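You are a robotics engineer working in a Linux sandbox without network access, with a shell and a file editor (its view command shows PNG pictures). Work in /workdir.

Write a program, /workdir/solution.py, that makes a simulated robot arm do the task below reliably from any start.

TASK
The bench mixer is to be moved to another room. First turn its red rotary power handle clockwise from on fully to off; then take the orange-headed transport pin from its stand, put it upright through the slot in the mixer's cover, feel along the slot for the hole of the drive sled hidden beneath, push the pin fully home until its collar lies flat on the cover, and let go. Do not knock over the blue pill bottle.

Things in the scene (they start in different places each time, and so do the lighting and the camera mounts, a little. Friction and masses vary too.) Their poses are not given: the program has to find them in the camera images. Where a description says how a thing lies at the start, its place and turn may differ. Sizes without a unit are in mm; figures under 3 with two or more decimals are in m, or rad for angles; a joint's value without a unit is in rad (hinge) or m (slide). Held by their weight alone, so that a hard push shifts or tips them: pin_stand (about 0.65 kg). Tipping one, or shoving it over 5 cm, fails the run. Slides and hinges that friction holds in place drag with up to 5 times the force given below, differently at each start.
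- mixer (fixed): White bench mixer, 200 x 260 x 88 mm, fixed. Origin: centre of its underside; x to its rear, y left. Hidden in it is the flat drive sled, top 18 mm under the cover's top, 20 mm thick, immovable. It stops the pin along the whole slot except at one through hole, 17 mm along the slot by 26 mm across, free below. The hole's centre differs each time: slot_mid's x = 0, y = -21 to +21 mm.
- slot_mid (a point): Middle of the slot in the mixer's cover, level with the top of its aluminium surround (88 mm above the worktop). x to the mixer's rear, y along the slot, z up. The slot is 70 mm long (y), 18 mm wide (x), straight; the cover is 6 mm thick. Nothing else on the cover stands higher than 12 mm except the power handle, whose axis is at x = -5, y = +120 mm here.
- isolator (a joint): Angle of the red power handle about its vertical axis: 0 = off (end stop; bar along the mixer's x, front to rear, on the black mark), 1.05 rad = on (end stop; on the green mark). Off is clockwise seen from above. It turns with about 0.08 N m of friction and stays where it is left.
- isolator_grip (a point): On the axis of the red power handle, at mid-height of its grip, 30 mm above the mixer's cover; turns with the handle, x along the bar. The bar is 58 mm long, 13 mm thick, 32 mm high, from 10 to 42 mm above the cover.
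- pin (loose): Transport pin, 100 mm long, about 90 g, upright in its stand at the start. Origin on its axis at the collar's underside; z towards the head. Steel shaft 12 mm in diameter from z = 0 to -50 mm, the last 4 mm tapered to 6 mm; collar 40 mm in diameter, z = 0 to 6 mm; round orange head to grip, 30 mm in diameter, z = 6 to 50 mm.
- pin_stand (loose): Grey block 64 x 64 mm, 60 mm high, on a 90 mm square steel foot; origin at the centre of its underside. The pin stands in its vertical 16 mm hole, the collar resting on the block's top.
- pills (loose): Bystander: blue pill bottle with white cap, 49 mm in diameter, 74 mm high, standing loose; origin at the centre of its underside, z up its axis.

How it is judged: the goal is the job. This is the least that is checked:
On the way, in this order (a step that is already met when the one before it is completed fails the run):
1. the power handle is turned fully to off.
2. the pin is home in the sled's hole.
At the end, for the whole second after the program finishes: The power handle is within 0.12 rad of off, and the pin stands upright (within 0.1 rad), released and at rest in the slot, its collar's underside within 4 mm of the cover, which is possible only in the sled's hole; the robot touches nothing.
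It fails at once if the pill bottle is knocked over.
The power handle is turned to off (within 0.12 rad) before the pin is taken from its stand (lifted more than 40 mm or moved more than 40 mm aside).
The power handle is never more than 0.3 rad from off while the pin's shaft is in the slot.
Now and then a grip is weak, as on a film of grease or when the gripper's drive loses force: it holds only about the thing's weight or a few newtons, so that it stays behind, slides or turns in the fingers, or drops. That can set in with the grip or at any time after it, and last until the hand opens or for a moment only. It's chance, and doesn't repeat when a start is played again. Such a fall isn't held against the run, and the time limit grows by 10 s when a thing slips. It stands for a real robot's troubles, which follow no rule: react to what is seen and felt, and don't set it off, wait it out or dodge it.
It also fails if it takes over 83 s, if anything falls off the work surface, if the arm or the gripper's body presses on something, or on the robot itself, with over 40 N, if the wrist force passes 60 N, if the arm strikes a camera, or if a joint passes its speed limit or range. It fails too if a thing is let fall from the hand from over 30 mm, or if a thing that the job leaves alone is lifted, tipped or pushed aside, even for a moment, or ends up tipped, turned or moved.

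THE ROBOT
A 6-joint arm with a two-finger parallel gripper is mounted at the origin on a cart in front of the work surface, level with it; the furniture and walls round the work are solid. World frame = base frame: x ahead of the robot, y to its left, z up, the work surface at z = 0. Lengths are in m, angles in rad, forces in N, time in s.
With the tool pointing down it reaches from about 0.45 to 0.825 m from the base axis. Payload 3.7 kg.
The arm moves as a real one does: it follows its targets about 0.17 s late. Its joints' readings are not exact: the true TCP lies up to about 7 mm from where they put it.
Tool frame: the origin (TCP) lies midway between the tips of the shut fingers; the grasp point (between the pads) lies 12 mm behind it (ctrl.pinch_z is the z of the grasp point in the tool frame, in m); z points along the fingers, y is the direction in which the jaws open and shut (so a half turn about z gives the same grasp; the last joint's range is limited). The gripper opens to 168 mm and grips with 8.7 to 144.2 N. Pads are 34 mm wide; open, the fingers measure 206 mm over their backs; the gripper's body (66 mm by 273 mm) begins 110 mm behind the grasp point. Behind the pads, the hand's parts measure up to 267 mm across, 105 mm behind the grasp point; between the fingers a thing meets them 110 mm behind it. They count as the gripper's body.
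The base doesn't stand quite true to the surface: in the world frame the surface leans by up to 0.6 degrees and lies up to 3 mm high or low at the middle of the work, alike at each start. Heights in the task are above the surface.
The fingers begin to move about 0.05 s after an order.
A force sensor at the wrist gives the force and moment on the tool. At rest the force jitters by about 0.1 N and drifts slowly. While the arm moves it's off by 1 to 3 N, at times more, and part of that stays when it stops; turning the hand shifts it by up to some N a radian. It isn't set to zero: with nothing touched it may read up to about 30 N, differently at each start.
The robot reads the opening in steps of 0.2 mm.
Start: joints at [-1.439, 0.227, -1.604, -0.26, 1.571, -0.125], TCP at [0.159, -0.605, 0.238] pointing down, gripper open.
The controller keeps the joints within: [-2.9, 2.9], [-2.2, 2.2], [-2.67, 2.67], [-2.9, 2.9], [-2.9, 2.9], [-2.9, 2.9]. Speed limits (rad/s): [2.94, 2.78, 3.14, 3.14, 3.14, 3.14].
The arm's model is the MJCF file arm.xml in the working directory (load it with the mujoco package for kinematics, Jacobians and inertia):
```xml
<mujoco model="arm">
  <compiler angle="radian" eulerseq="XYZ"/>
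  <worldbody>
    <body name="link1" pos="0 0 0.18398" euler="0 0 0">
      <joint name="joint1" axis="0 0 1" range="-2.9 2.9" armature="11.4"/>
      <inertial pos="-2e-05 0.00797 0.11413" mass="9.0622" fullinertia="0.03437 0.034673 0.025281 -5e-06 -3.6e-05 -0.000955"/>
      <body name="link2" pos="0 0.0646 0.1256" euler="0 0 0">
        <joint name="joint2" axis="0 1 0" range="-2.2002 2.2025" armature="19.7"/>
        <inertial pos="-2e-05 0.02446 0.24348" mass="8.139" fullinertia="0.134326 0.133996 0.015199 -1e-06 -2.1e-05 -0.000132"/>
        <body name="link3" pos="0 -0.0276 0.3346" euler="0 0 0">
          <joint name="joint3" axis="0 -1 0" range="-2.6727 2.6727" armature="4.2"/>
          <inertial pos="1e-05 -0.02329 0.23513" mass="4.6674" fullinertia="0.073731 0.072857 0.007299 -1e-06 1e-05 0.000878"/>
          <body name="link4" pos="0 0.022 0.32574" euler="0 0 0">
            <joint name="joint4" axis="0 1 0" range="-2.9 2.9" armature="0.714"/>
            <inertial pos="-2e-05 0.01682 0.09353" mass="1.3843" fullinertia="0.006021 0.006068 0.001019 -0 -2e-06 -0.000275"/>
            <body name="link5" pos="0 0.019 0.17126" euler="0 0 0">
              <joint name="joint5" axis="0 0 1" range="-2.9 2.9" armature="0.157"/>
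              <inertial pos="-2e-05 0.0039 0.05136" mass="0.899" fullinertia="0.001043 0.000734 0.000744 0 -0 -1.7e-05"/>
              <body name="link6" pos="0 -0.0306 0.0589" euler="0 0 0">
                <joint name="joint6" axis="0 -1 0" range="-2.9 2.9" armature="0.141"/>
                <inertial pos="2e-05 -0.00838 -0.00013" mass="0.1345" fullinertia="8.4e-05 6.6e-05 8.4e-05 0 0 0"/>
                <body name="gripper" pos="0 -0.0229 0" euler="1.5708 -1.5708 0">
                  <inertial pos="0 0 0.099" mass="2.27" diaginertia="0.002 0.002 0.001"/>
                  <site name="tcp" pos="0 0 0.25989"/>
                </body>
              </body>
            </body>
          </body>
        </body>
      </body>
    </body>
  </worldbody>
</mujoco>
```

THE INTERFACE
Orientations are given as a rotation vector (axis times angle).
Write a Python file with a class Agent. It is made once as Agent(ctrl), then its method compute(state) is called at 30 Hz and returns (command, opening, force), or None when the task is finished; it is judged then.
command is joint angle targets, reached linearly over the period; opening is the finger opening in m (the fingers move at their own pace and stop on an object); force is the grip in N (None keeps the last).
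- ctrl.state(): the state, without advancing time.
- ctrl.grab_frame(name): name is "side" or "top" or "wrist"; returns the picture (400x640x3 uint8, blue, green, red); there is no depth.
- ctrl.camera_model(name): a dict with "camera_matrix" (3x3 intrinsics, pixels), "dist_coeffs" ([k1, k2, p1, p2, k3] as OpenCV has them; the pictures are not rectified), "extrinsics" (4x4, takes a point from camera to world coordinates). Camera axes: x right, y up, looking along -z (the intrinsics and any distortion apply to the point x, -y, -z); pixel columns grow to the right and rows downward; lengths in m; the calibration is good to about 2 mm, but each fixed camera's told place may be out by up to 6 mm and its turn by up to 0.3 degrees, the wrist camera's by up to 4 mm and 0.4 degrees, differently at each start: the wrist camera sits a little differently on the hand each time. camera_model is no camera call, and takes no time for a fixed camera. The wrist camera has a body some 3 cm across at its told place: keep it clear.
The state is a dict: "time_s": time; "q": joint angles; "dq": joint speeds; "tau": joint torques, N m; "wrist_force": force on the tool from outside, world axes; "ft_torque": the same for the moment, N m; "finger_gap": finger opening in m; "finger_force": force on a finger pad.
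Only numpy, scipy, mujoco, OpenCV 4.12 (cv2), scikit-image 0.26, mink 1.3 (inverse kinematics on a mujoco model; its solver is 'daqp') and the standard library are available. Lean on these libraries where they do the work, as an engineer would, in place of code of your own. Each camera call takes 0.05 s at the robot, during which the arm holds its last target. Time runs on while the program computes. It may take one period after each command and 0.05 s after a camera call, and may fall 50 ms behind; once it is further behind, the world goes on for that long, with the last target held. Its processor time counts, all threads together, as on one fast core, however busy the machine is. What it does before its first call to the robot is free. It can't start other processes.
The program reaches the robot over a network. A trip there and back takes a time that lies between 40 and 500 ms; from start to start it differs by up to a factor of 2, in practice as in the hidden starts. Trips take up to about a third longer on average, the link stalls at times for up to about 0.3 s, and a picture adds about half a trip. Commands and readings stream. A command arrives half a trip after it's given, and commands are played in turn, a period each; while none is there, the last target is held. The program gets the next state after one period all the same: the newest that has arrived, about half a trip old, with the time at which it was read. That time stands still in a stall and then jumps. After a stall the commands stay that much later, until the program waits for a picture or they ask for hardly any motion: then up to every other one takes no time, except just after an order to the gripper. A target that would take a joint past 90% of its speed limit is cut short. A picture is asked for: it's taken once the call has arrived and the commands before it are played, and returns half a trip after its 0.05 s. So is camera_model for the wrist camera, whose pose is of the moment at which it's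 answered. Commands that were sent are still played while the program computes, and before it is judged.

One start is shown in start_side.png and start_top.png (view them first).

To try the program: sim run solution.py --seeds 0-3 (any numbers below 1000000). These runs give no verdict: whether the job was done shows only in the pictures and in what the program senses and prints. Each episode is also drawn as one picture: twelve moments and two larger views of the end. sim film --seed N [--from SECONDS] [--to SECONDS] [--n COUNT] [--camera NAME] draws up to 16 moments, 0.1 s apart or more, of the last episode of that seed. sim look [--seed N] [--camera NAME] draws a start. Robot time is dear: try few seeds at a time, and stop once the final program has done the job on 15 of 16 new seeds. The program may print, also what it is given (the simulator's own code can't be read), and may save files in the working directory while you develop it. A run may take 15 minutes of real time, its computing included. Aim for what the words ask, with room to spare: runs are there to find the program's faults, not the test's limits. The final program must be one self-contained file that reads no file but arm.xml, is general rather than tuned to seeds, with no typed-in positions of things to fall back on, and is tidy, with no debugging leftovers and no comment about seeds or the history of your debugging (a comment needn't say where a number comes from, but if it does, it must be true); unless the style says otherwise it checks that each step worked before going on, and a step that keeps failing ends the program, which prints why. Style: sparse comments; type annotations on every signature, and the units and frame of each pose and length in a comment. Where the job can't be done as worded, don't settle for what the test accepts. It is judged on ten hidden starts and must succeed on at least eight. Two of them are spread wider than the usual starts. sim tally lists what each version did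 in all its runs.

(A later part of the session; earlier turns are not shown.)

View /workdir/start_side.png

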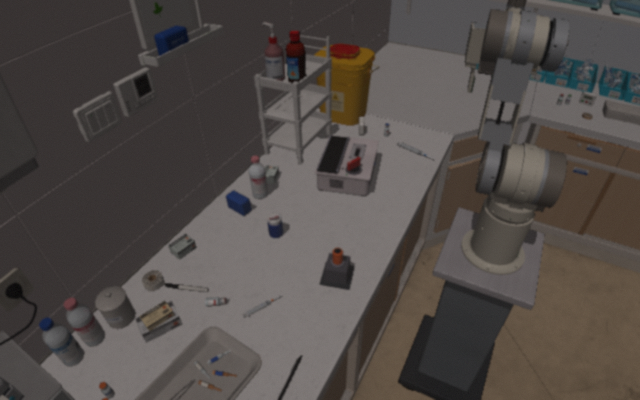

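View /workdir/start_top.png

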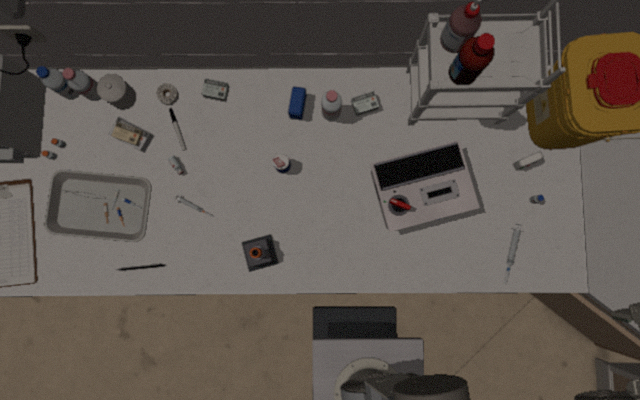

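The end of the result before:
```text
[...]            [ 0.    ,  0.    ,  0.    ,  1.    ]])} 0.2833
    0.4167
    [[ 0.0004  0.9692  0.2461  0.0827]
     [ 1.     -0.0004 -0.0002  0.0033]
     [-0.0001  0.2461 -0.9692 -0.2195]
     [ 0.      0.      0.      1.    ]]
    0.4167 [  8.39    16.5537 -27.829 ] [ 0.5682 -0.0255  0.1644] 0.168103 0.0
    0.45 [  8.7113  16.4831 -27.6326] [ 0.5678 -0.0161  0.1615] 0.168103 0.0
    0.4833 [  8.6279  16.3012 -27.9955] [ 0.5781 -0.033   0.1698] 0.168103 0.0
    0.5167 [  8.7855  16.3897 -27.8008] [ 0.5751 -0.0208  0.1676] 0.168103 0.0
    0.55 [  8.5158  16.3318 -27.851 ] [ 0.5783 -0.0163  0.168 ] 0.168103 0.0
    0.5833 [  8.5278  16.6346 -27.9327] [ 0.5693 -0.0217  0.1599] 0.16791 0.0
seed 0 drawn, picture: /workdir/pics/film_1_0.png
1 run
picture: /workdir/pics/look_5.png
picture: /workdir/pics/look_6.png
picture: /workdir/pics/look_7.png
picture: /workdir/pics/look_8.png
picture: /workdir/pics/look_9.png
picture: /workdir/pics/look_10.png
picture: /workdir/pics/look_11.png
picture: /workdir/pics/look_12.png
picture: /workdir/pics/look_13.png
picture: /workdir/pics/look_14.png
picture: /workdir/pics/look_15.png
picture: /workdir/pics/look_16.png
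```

```bash
cd /workdir; python -c "
import cv2,numpy as np
ims=[cv2.imread(f'pics/look_{i}.png')[40:320,150:620] for i in range(5,17)]
cv2.imwrite('dev/m.png',np.vstack([np.hstack(ims[i:i+3]) for i in range(0,12,3)]))"
```

View /workdir/dev/m.png

View /workdir/pics/film_1_0.png

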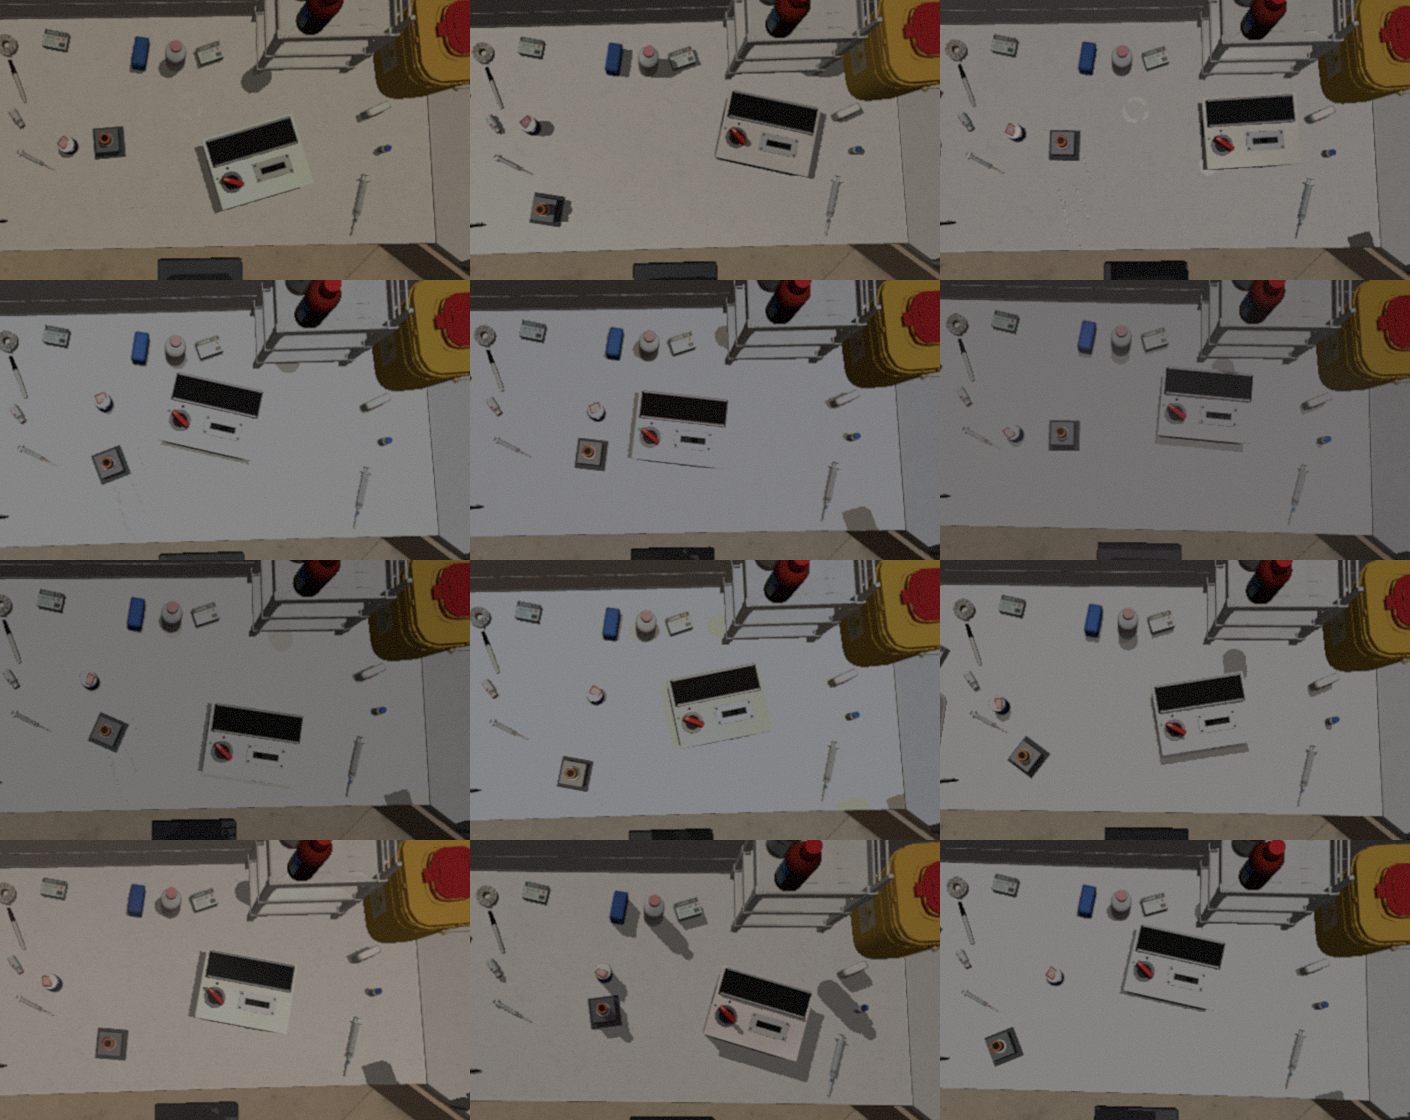

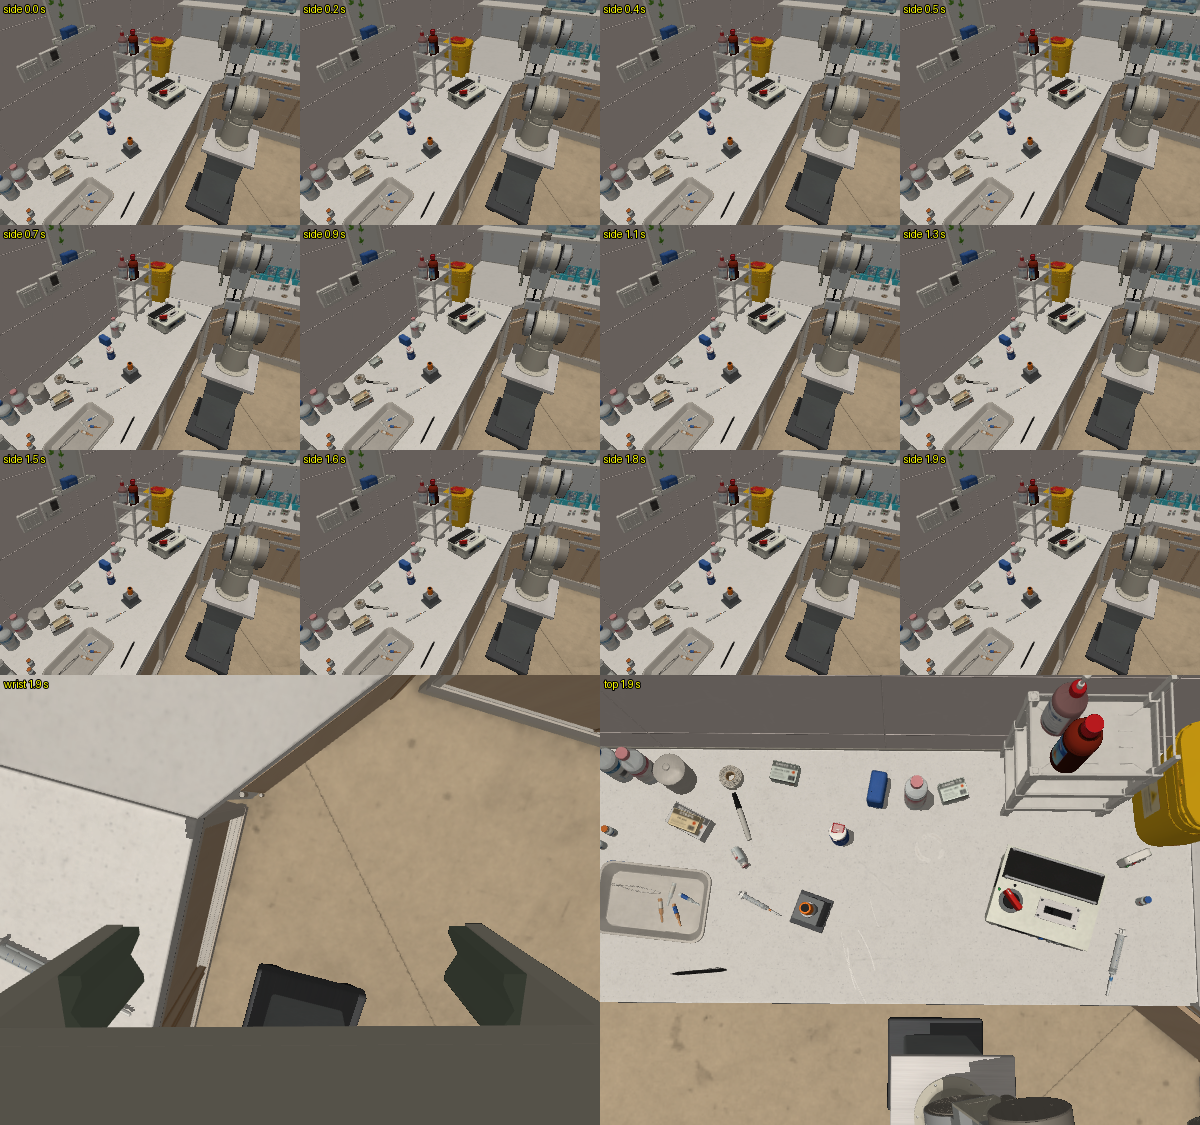

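```bash
cd /workdir; cat > dev/z.py <<'E'
import cv2,numpy as np,pickle
o=pickle.load(open('dev/p0.pkl','rb'))
t=o['top'][1]
def up(i,k): return cv2.resize(i,None,fx=k,fy=k,interpolation=cv2.INTER_CUBIC)
a=cv2.imread('pics/look_10.png'); b=cv2.imread('pics/look_12.png')
im=np.vstack([up(i[110:290,170:560],3) for i in (t,a,b)])
cv2.imwrite('dev/m.png',np.clip(im*1.5,0,255).astype(np.uint8))
cm=o['top'][0]
def bp(u,v,z):
    p=cv2.undistortPoints(np.array([[[u,v]]],float),cm['camera_matrix'],cm['dist_coeffs'])[0,0]
    E=cm['extrinsics'];d=E[:3,:3]@[p[0],-p[1],-1];return E[:3,3]+d*(z-E[2,3])/d[2]
for p in [(414,120,0),(520,118,0),(428,90,.3),(545,85,.3),(331,105,0),(540,140,0),(300,292,0),(530,160,0),(400,204,.13),(256,253,.11)]: print(p,bp(*p).round(3))
E
python dev/z.py
```

View /workdir/dev/m.png

```text
(414, 120, 0) [ 0.801 -0.133  0.   ]
(520, 118, 0) [ 0.807 -0.446  0.   ]
(428, 90, 0.3) [ 0.795 -0.112  0.3  ]
(545, 85, 0.3) [ 0.807 -0.388  0.3  ]
(331, 105, 0) [0.846 0.113 0.   ]
(540, 140, 0) [ 0.741 -0.502  0.   ]
(300, 292, 0) [0.296 0.201 0.   ]
(530, 160, 0) [ 0.682 -0.471  0.   ]
(400, 204, 0.13) [ 0.539 -0.069  0.13 ]
(256, 253, 0.11) [0.408 0.316 0.11 ]
```

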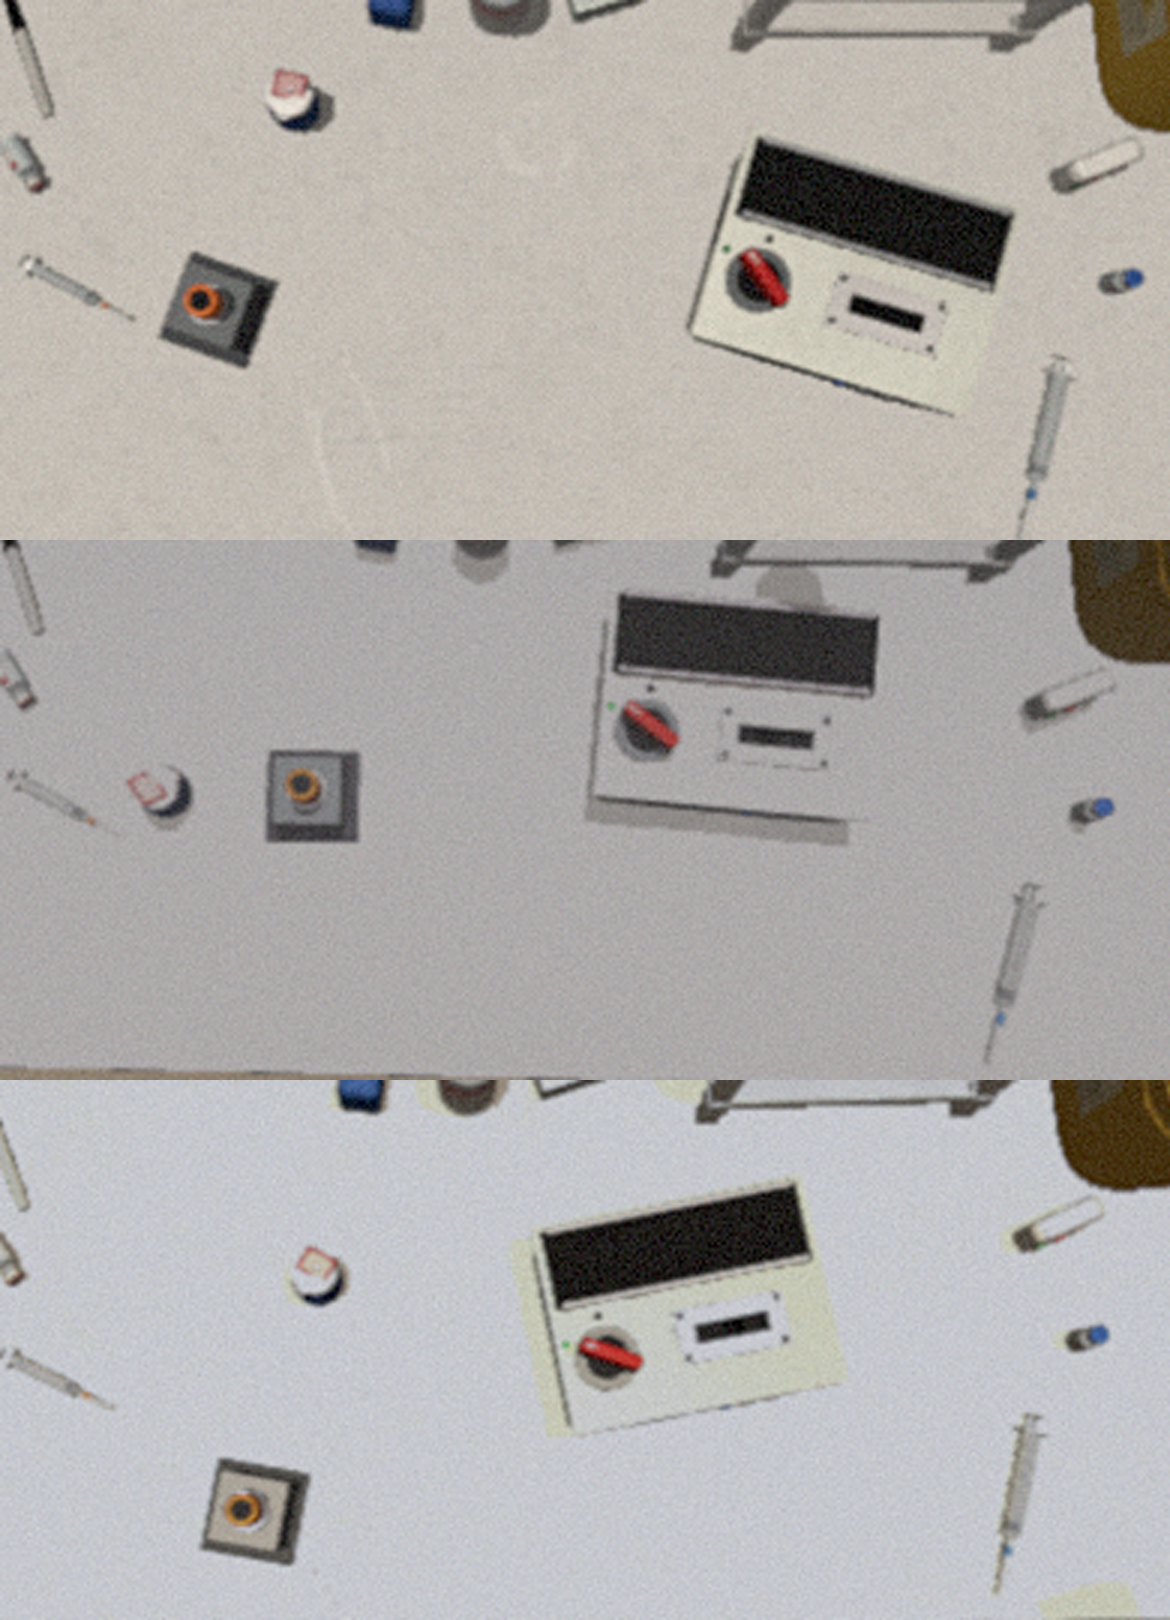

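```bash
cd /workdir; cat > dev/p1.py <<'E'
import numpy as np, cv2, mujoco, pickle, mink
from scipy.spatial.transform import Rotation as Rot
np.set_printoptions(precision=4,suppress=True,linewidth=150)
def down(yaw): return Rot.from_euler('z',yaw).as_matrix()@np.diag([1,-1,-1])
def bp(cm,u,v,z):
    p=cv2.undistortPoints(np.array([[[u,v]]],float),cm['camera_matrix'],cm['dist_coeffs'])[0,0]
    E=cm['extrinsics'];d=E[:3,:3]@[p[0],-p[1],-1];return E[:3,3]+d*(z-E[2,3])/d[2]
class Agent:
    def __init__(s,ctrl):
        s.c=ctrl; s.m=mujoco.MjModel.from_xml_path('arm.xml'); s.cfg=mink.Configuration(s.m)
        s.task=mink.FrameTask('tcp','site',1.,1.)
        s.st=ctrl.state(); s.q=s.st['q'].copy(); s.open=0.168; s.g=s.run(); s.log=[]; s.pics=[]
    def fk(s,q):
        s.cfg.update(q); return s.cfg.get_transform_frame_to_world('tcp','site').as_matrix()
    def ik(s,p,yaw):
        T=np.eye(4);T[:3,:3]=down(yaw);T[:3,3]=p
        s.task.set_target(mink.SE3.from_matrix(T)); s.cfg.update(s.q)
        for i in range(30):
            v=mink.solve_ik(s.cfg,[s.task],1.,'daqp',1e-4); v/=max(1,abs(v).max()/.3); s.cfg.integrate_inplace(v,1.)
            if abs(v).max()<1e-6:break
        return s.cfg.q.copy()
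    def go(s,p,yaw,T,w=.6):
        a=s.q.copy();b=s.ik(p,yaw);n=int(T*30)
        for i in range(1,n+1):
            t=i/n; s.q=a+(b-a)*(10*t**3-15*t**4+6*t**5); yield
        for i in range(int(w*30)): yield
    def pic(s,tag):
        im=s.c.grab_frame('wrist');cm=s.c.camera_model('wrist');st=s.c.state()
        T=s.fk(st['q']);s.pics.append((tag,im,cm,T,st['finger_gap']));print(tag,st['time_s'],T[:3,3],(np.linalg.inv(T)@cm['extrinsics'])[:3,3],st['wrist_force'],st['ft_torque'])
    def run(s):
        cm=s.c.camera_model('top')
        h=bp(cm,170+763/3,110+278/3,.125); sl=bp(cm,170+886/3,110+313/3,.088); pin=bp(cm,170+201/3,110+300/3,.11)
        d=h-sl; yaw=np.arctan2(d[1],d[0])-np.pi/2-.04; print(h,sl,pin,yaw)
        mid=(h+sl)/2
        yield from s.go([*mid[:2],.24],yaw,2.2); s.pic('m24')
        yield from s.go([*mid[:2],.17],yaw,.8); s.pic('m17')
        yield from s.go([*mid[:2],.17],yaw+1.5,1.5); s.pic('m17b')
        yield from s.go([*mid[:2],.17],yaw-1.5,2.5); s.pic('m17c')
        s.open=.05
        yield from s.go([*h[:2],.15],yaw+1.05,2.2); s.pic('h')
        s.open=.03
        yield from s.go([*sl[:2],.16],yaw,1.5); s.pic('s')
        s.open=0
        yield from s.go([*sl[:2],.2],yaw,1); s.pic('shut')
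        s.open=.07
        yield from s.go([*pin[:2],.2],yaw,2); s.pic('p20')
        yield from s.go([*pin[:2],.135],yaw,1); s.pic('p135')
        yield from s.go([*pin[:2],.135],yaw+1.5,1.5); s.pic('p135b')
        yield from s.go([*pin[:2],.08],yaw+1.5,1.5); s.pic('p08')
        s.open=0
        yield from s.go([*pin[:2],.08],yaw+1.5,.5); s.pic('grip')
        yield from s.go([*pin[:2],.16],yaw+1.5,1); s.pic('held')
        pickle.dump((s.pics,s.log),open('dev/p1.pkl','wb'))
    def compute(s,st):
        s.st=st
        try: next(s.g)
        except StopIteration: return None
        s.log.append((st,s.q.copy(),s.open))
        return s.q,s.open,20.
E
sim run dev/p1.py --seeds 0; python -c "
import pickle,cv2,numpy as np
p,l=pickle.load(open('dev/p1.pkl','rb'))
ims=[x[1] for x in p if x[0]!='m24']
cv2.imwrite('dev/m.png',np.vstack([np.hstack(ims[i:i+3]) for i in range(0,12,3)]))"
```

View /workdir/dev/m.png

```text
seed 0: ran (30.77 s)
  peaks (forces smoothed over 0.04 s; joint_speed as a share of its limit): {'wrist_N': 4.13, 'joint_speed': 0.71}
  printed:
    [ 0.543  -0.1345  0.125 ] [ 0.5148 -0.2535  0.088 ] [0.5231 0.3687 0.11  ] -0.2725876754795566
    m24 2.9667 [ 0.5289 -0.1941  0.24  ] [ 0.0827  0.0033 -0.2195] [  7.991   16.453  -27.7098] [ 0.3143 -0.123   0.0246]
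    m17 4.5583 [ 0.529  -0.1941  0.1703] [ 0.0827  0.0033 -0.2195] [  8.1696  16.9128 -27.9551] [ 0.3346 -0.1206  0.0272]
    m17b 6.85 [ 0.5289 -0.194   0.17  ] [ 0.0827  0.0033 -0.2195] [  8.3083  15.8561 -27.7458] [ 0.3837 -0.4808 -0.1642]
    m17c 10.1583 [ 0.5288 -0.194   0.1699] [ 0.0827  0.0033 -0.2195] [  8.7176  16.3562 -27.7606] [ 0.6475 -0.029   0.1894]
    h 13.15 [ 0.543  -0.1346  0.15  ] [ 0.0827  0.0033 -0.2195] [  8.3782  15.9467 -27.7775] [ 0.3023 -0.3909 -0.1442]
    s 15.4333 [ 0.5148 -0.2535  0.16  ] [ 0.0827  0.0033 -0.2195] [  7.9243  16.4987 -27.866 ] [ 0.3187 -0.1181  0.0227]
    shut 17.2167 [ 0.5148 -0.2535  0.2   ] [ 0.0827  0.0033 -0.2195] [  8.1287  16.5941 -28.0671] [ 0.3335 -0.1178  0.0225]
    p20 20.0083 [0.5231 0.3686 0.2   ] [ 0.0827  0.0033 -0.2195] [  7.8629  16.5776 -27.9731] [ 0.2901 -0.1184  0.0136]
    p135 21.7917 [0.5231 0.3687 0.1351] [ 0.0827  0.0033 -0.2195] [  8.1051  17.0233 -27.7664] [ 0.3089 -0.1226  0.0164]
    p135b 24.075 [0.5231 0.3687 0.135 ] [ 0.0827  0.0033 -0.2195] [  8.1569  15.8175 -28.0009] [ 0.3487 -0.4827 -0.1666]
    p08 26.3667 [0.5231 0.3687 0.08  ] [ 0.0827  0.0033 -0.2195] [  7.9519  15.5526 -27.4177] [ 0.352  -0.4702 -0.1712]
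    grip 27.6583 [0.523  0.3689 0.0801] [ 0.0827  0.0033 -0.2195] [  8.0294  15.8675 -27.0082] [ 0.3839 -0.4778 -0.1668]
    held 29.4417 [0.523  0.3687 0.1599] [ 0.0827  0.0033 -0.2195] [  7.8955  15.7107 -28.9687] [ 0.3582 -0.484  -0.169 ]
seed 0 drawn, picture: /workdir/pics/film_2_0.png
1 run
```

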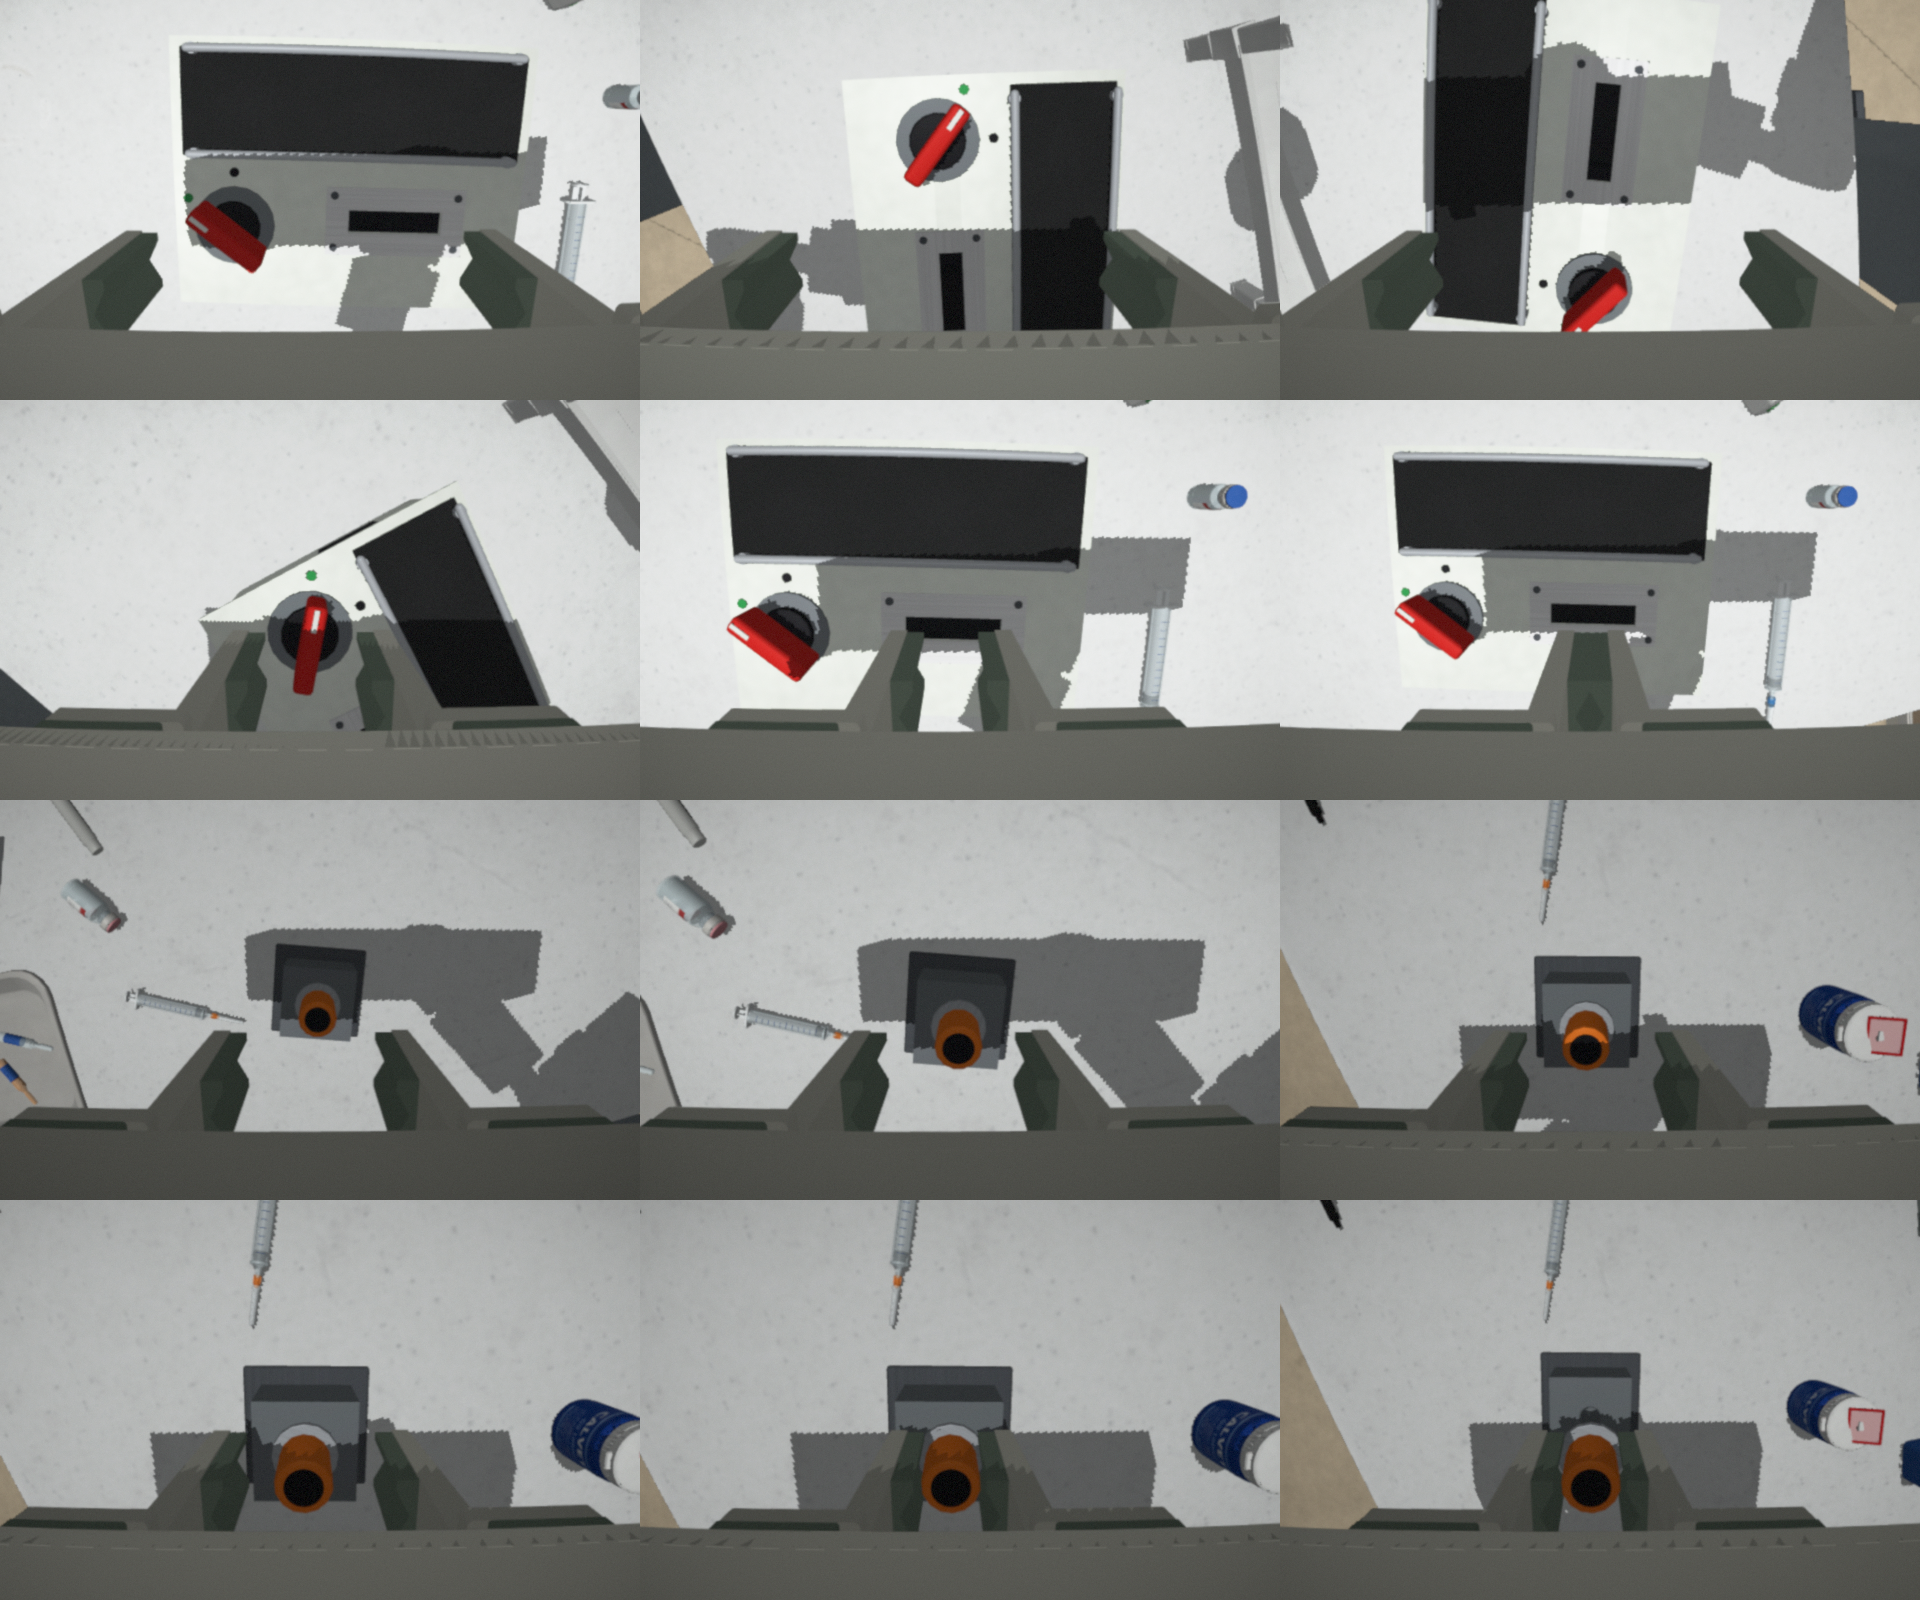

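```bash
cd /workdir; cat > dev/z.py <<'E'
import pickle,cv2,numpy as np
np.set_printoptions(precision=4,suppress=True,linewidth=150)
p,l=pickle.load(open('dev/p1.pkl','rb'))
P={x[0]:x for x in p}
def up(i,k): return cv2.resize(i,None,fx=k,fy=k,interpolation=cv2.INTER_CUBIC)
g=lambda i:(255*(i/255.)**.6).astype(np.uint8)
a=up(P['m17'][1][150:290,160:480],5); b=np.hstack([up(P['m17b'][1][70:210,230:390],5),up(P['m17c'][1][50:190,250:410],5)])
c=np.hstack([up(P['held'][1][190:330,230:390],5),up(P['p135b'][1][160:300,230:390],5)])
cv2.imwrite('dev/m.png',g(np.vstack([a,b,c])))
for i in list(range(0,90,4)): st,q,o=l[i]; print(i,round(st['time_s'],3),st['q'][0].round(4),q[0].round(4),st['wrist_force'])
for st,q,o in l[-100:-40:2]: print(round(st['time_s'],3),o,st['finger_gap'],st['finger_force'],st['wrist_force'])
E
python dev/z.py
```

View /workdir/dev/m.png

```text
0 0.0 -1.4391 -1.4391 [  8.5744  16.5751 -27.7694]
4 0.108 -1.4391 -1.4354 [  8.5225  16.7028 -27.7405]
8 0.242 -1.4389 -1.4197 [  8.0406  16.4336 -27.9342]
12 0.375 -1.4335 -1.3863 [  6.7594  16.7288 -26.5979]
16 0.508 -1.4148 -1.3332 [  6.3435  16.3736 -28.003 ]
20 0.642 -1.3779 -1.2608 [  6.584   17.2744 -27.5064]
24 0.775 -1.3219 -1.1721 [  5.2981  15.8513 -26.7577]
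28 0.908 -1.2478 -1.0716 [  7.1235  14.4938 -29.2323]
32 1.042 -1.1578 -0.9648 [  8.4754  16.4499 -27.0359]
36 1.175 -1.0566 -0.8581 [  8.8201  14.4686 -27.7398]
40 1.308 -0.9499 -0.7575 [  6.3074  16.8329 -28.7953]
44 1.442 -0.844 -0.6688 [  9.487   14.7104 -28.1879]
48 1.575 -0.745 -0.5964 [  8.4504  17.6057 -27.9727]
52 1.708 -0.6582 -0.5433 [ 10.0505  18.0931 -28.166 ]
56 1.842 -0.5881 -0.5099 [  9.0598  17.7712 -28.2068]
60 1.975 -0.5373 -0.4942 [  8.5942  17.0354 -27.8114]
64 2.108 -0.5069 -0.4905 [  8.3345  18.0818 -27.8107]
68 2.242 -0.4948 -0.4905 [  7.9767  16.928  -27.7114]
72 2.375 -0.4925 -0.4905 [  7.7375  16.3657 -28.1034]
76 2.508 -0.4923 -0.4905 [  7.582   16.3057 -28.2738]
80 2.642 -0.4917 -0.4905 [  8.0716  16.4593 -28.2348]
84 2.775 -0.491 -0.4905 [  8.0769  16.2719 -28.3676]
88 3.1 -0.4906 -0.4905 [  8.1711  16.5561 -28.0399]
25.542 0.07 0.070059 0.0 [  8.0255  15.6827 -28.0054]
25.608 0.07 0.070059 0.0 [  8.3194  15.5984 -28.0982]
25.675 0.07 0.070059 0.0 [  7.9564  15.8669 -27.7313]
25.742 0.07 0.070059 0.0 [  8.1788  15.9808 -27.3707]
25.808 0.07 0.070059 0.0 [  8.0252  15.841  -27.337 ]
25.875 0.07 0.070059 0.0 [  7.8978  16.0688 -27.1082]
25.942 0.07 0.070059 0.0 [  8.074   15.7151 -27.5107]
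26.008 0.07 0.070059 0.0 [  7.9639  15.701  -27.3208]
26.075 0.07 0.070059 0.0 [  8.1291  15.7488 -27.25  ]
26.142 0.07 0.070059 0.0 [  8.1578  15.7578 -27.5253]
26.4 0 0.070059 0.0 [  7.9623  15.7861 -27.3518]
26.467 0 0.070059 0.0 [  8.19    15.7269 -27.3866]
26.533 0 0.064655 0.0 [  8.1355  15.7128 -27.4361]
26.6 0 0.055584 0.0 [  7.8947  15.6095 -27.5269]
26.667 0 0.045548 0.0 [  8.1064  15.7173 -27.5594]
26.733 0 0.035126 5.462050012283726e-05 [  7.9811  15.4458 -27.4112]
26.8 0 0.029529 19.976699352264404 [  8.1035  15.7668 -27.3177]
26.867 0 0.029529 19.976468682289124 [  7.7542  15.6427 -27.0868]
26.917 0 0.029529 19.97668147087097 [  7.9435  15.7706 -27.1014]
26.917 0 0.029529 19.97668147087097 [  7.9435  15.7706 -27.1014]
26.917 0 0.029529 19.97668147087097 [  7.9435  15.7706 -27.1014]
27.133 0 0.029529 19.97682809829712 [  7.8766  15.6348 -27.0606]
27.2 0 0.029529 19.97704714536667 [  7.7958  15.5805 -27.0373]
27.267 0 0.029529 19.97680574655533 [  7.8449  15.9213 -26.9094]
27.333 0 0.029529 19.976852238178253 [  7.8344  15.8541 -27.1388]
27.4 0 0.029529 19.976693987846375 [  8.021   15.6691 -27.0781]
27.467 0 0.029529 19.976727962493896 [  7.8559  15.7918 -27.0177]
27.725 0 0.029529 19.976705610752106 [  7.8883  15.823  -27.118 ]
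27.792 0 0.029529 19.976744949817657 [  7.9961  15.8443 -27.1844]
27.858 0 0.029529 19.976715445518494 [  7.9455  15.6658 -27.1268]
```

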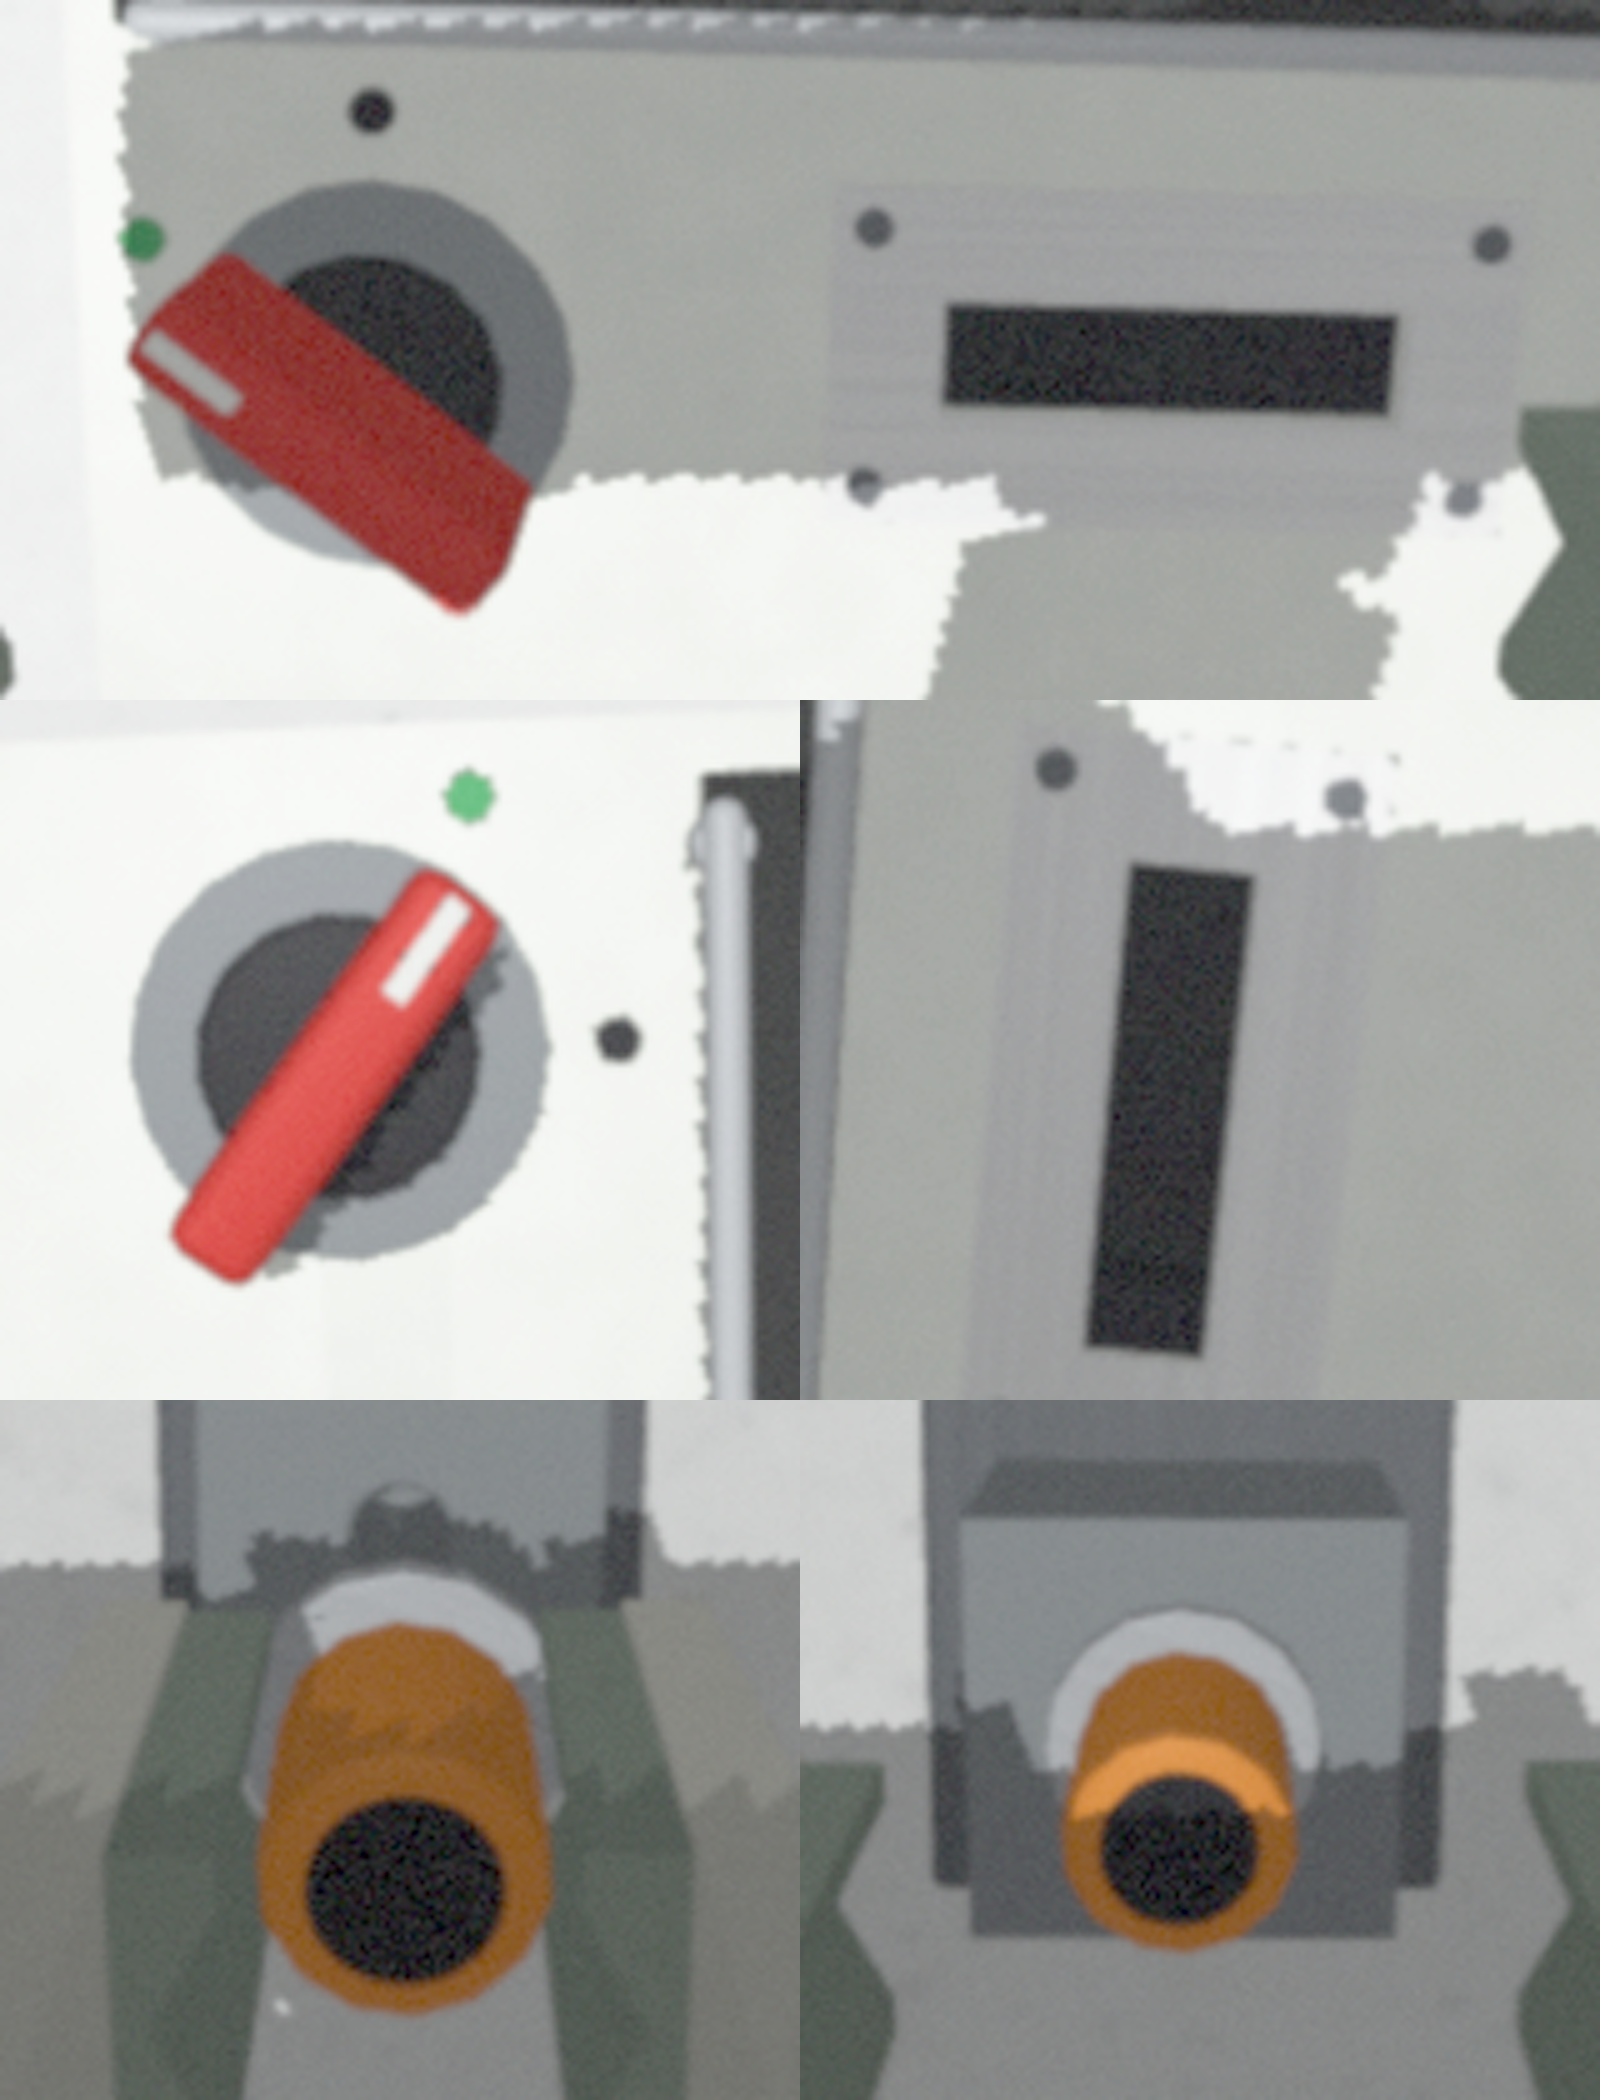

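```bash
cd /workdir; cat > dev/ba.py <<'E'
import pickle,cv2,numpy as np
from scipy.optimize import least_squares
from scipy.ndimage import map_coordinates, gaussian_filter
from scipy.spatial.transform import Rotation as Rot
np.set_printoptions(precision=2,suppress=True,linewidth=150)
p,l=pickle.load(open('dev/p1.pkl','rb'))
V=p[:7]
def pose(x):
    T=np.eye(4);T[:3,:3]=Rot.from_rotvec(x[3:6]).as_matrix();T[:3,3]=x[:3];return T
def proj(v,P,cal):
    E=v[2]['extrinsics']@pose(cal[:6]); c=(P-E[:3,3])@E[:3,:3]*[1,-1,-1]
    K=v[2]['camera_matrix'].copy();K[0,0]*=1+cal[6];K[1,1]*=1+cal[6]
    return cv2.projectPoints(c,np.zeros(3),np.zeros(3),K,v[2]['dist_coeffs'])[0][:,0]
G0=np.array([[21,48,1,3],[21,-48,1,3],[-21,48,1,3],[-21,-48,1,3],[38,120,0,3.5],[16.5,157,0,3.5],[-5,120,2,31],[-5,120,10,21]])/1e3
def model(G):
    P=[];N=[]
    for s in(1,-1):
        for y in np.linspace(-.032,.032,14):P.append([s*.009,y,0]);N.append([s,0,0])
        for x in np.linspace(-.006,.006,6):P.append([x,s*.035,0]);N.append([0,s,0])
    for g in G:
        for a in np.linspace(0,2*np.pi,12 if g[3]<.01 else 40,endpoint=False):
            n=np.array([np.cos(a),np.sin(a),0]);P.append(g[:3]+n*g[3]);N.append(n)
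    return np.array(P),np.array(N,float)
def tr(T,P):return P@T[:3,:3].T+T[:3,3]
x=np.r_[.5148,-.2535,.088,0,0,-.29,np.zeros(7),0,G0.ravel()]
def un(x):return pose(x[:6]),x[6:13],x[13],x[14:].reshape(-1,4)
for it,R in enumerate([9,7,5,4,3,2,2,2]):
    T,cal,b,G=un(x);P,N=model(G);obs=[]
    for v in V:
        a=proj(v,tr(T,P),cal);n=proj(v,tr(T,P+N*1e-4),cal)-a;n/=np.linalg.norm(n,axis=1)[:,None]
        s=np.arange(-R-1,R+1.01,.25);g=gaussian_filter(v[1].astype(float).mean(2),.6)
        q=a[:,None]+s[:,None]*n[:,None];I=map_coordinates(g,[q[...,1],q[...,0]],order=3,mode='nearest');d=I[:,4:]-I[:,:-4]
        k=d.argmax(1);ok=(d.max(1)>8)&(k>0)&(k<d.shape[1]-1)&(a[:,1]<325)
        if it<3: ok[40:]=False
        obs.append((a+n*s[k+2][:,None],n,ok))
    def res(x):
        T,cal,b,G=un(x);P,N=model(G)
        r=[(((proj(v,tr(T,P),cal)-o)*n).sum(1)+b)[ok] for v,(o,n,ok) in zip(V,obs)]
        return np.concatenate(r+[cal/[.004,.004,.004,.007,.007,.007,.003]*.3,x[3:5]/.01*.3,(G-G0).ravel()/.01,[b]])
    r=least_squares(res,x,loss='cauchy',f_scale=.4,x_scale='jac',max_nfev=15);x=r.x
    print(it,np.median(abs(r.fun)),x[:14]*1e3)
print(un(x)[3]*1e3)
T,cal,b,G=un(x);P,N=model(G)
for v,(o,n,ok) in zip(V,obs):
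    e=((proj(v,tr(T,P),cal)-o)*n).sum(1)+b; m=ok&(abs(e)<1.5); print(v[0],m.sum(),np.linalg.lstsq(n[m],e[m])[0],e[m].std())
pickle.dump(x,open('dev/ba.pkl','wb'))
E
python dev/ba.py
```

```text
0 0.214423081018563 [ 510.19 -251.75   84.32    0.77   -1.83 -283.77   -2.02    1.88   -0.74    6.14   -2.09   10.09    0.09 -860.08]
1 0.13778189506043662 [ 508.51 -253.15   84.63    8.49 -152.34 -302.02   -2.02    2.52    0.44    1.74   -7.38    5.34   -0.1  -591.53]
2 0.15170714837990418 [ 508.51 -253.2    84.54    8.72 -160.13 -302.66   -2.75    2.58    0.54    1.68   -9.47    4.96   -0.15 -531.4 ]
3 0.2811398594018134 [ 508.5  -253.02   83.8    27.1    30.66 -296.53   -2.36    2.26    0.11    3.07   -8.34    4.84    4.16 -991.5 ]
Traceback (most recent call last):
  File "/workdir/dev/ba.py", line 40, in <module>
    r=least_squares(res,x,loss='cauchy',f_scale=.4,x_scale='jac',max_nfev=15);x=r.x
  File "/workdir/dev/ba.py", line 38, in res
    r=[(((proj(v,tr(T,P),cal)-o)*n).sum(1)+b)[ok] for v,(o,n,ok) in zip(V,obs)]
          ~~~~~~~~~~~~~~~~~~~^~
ValueError: operands could not be broadcast together with shapes (248,2) (192,2)
```

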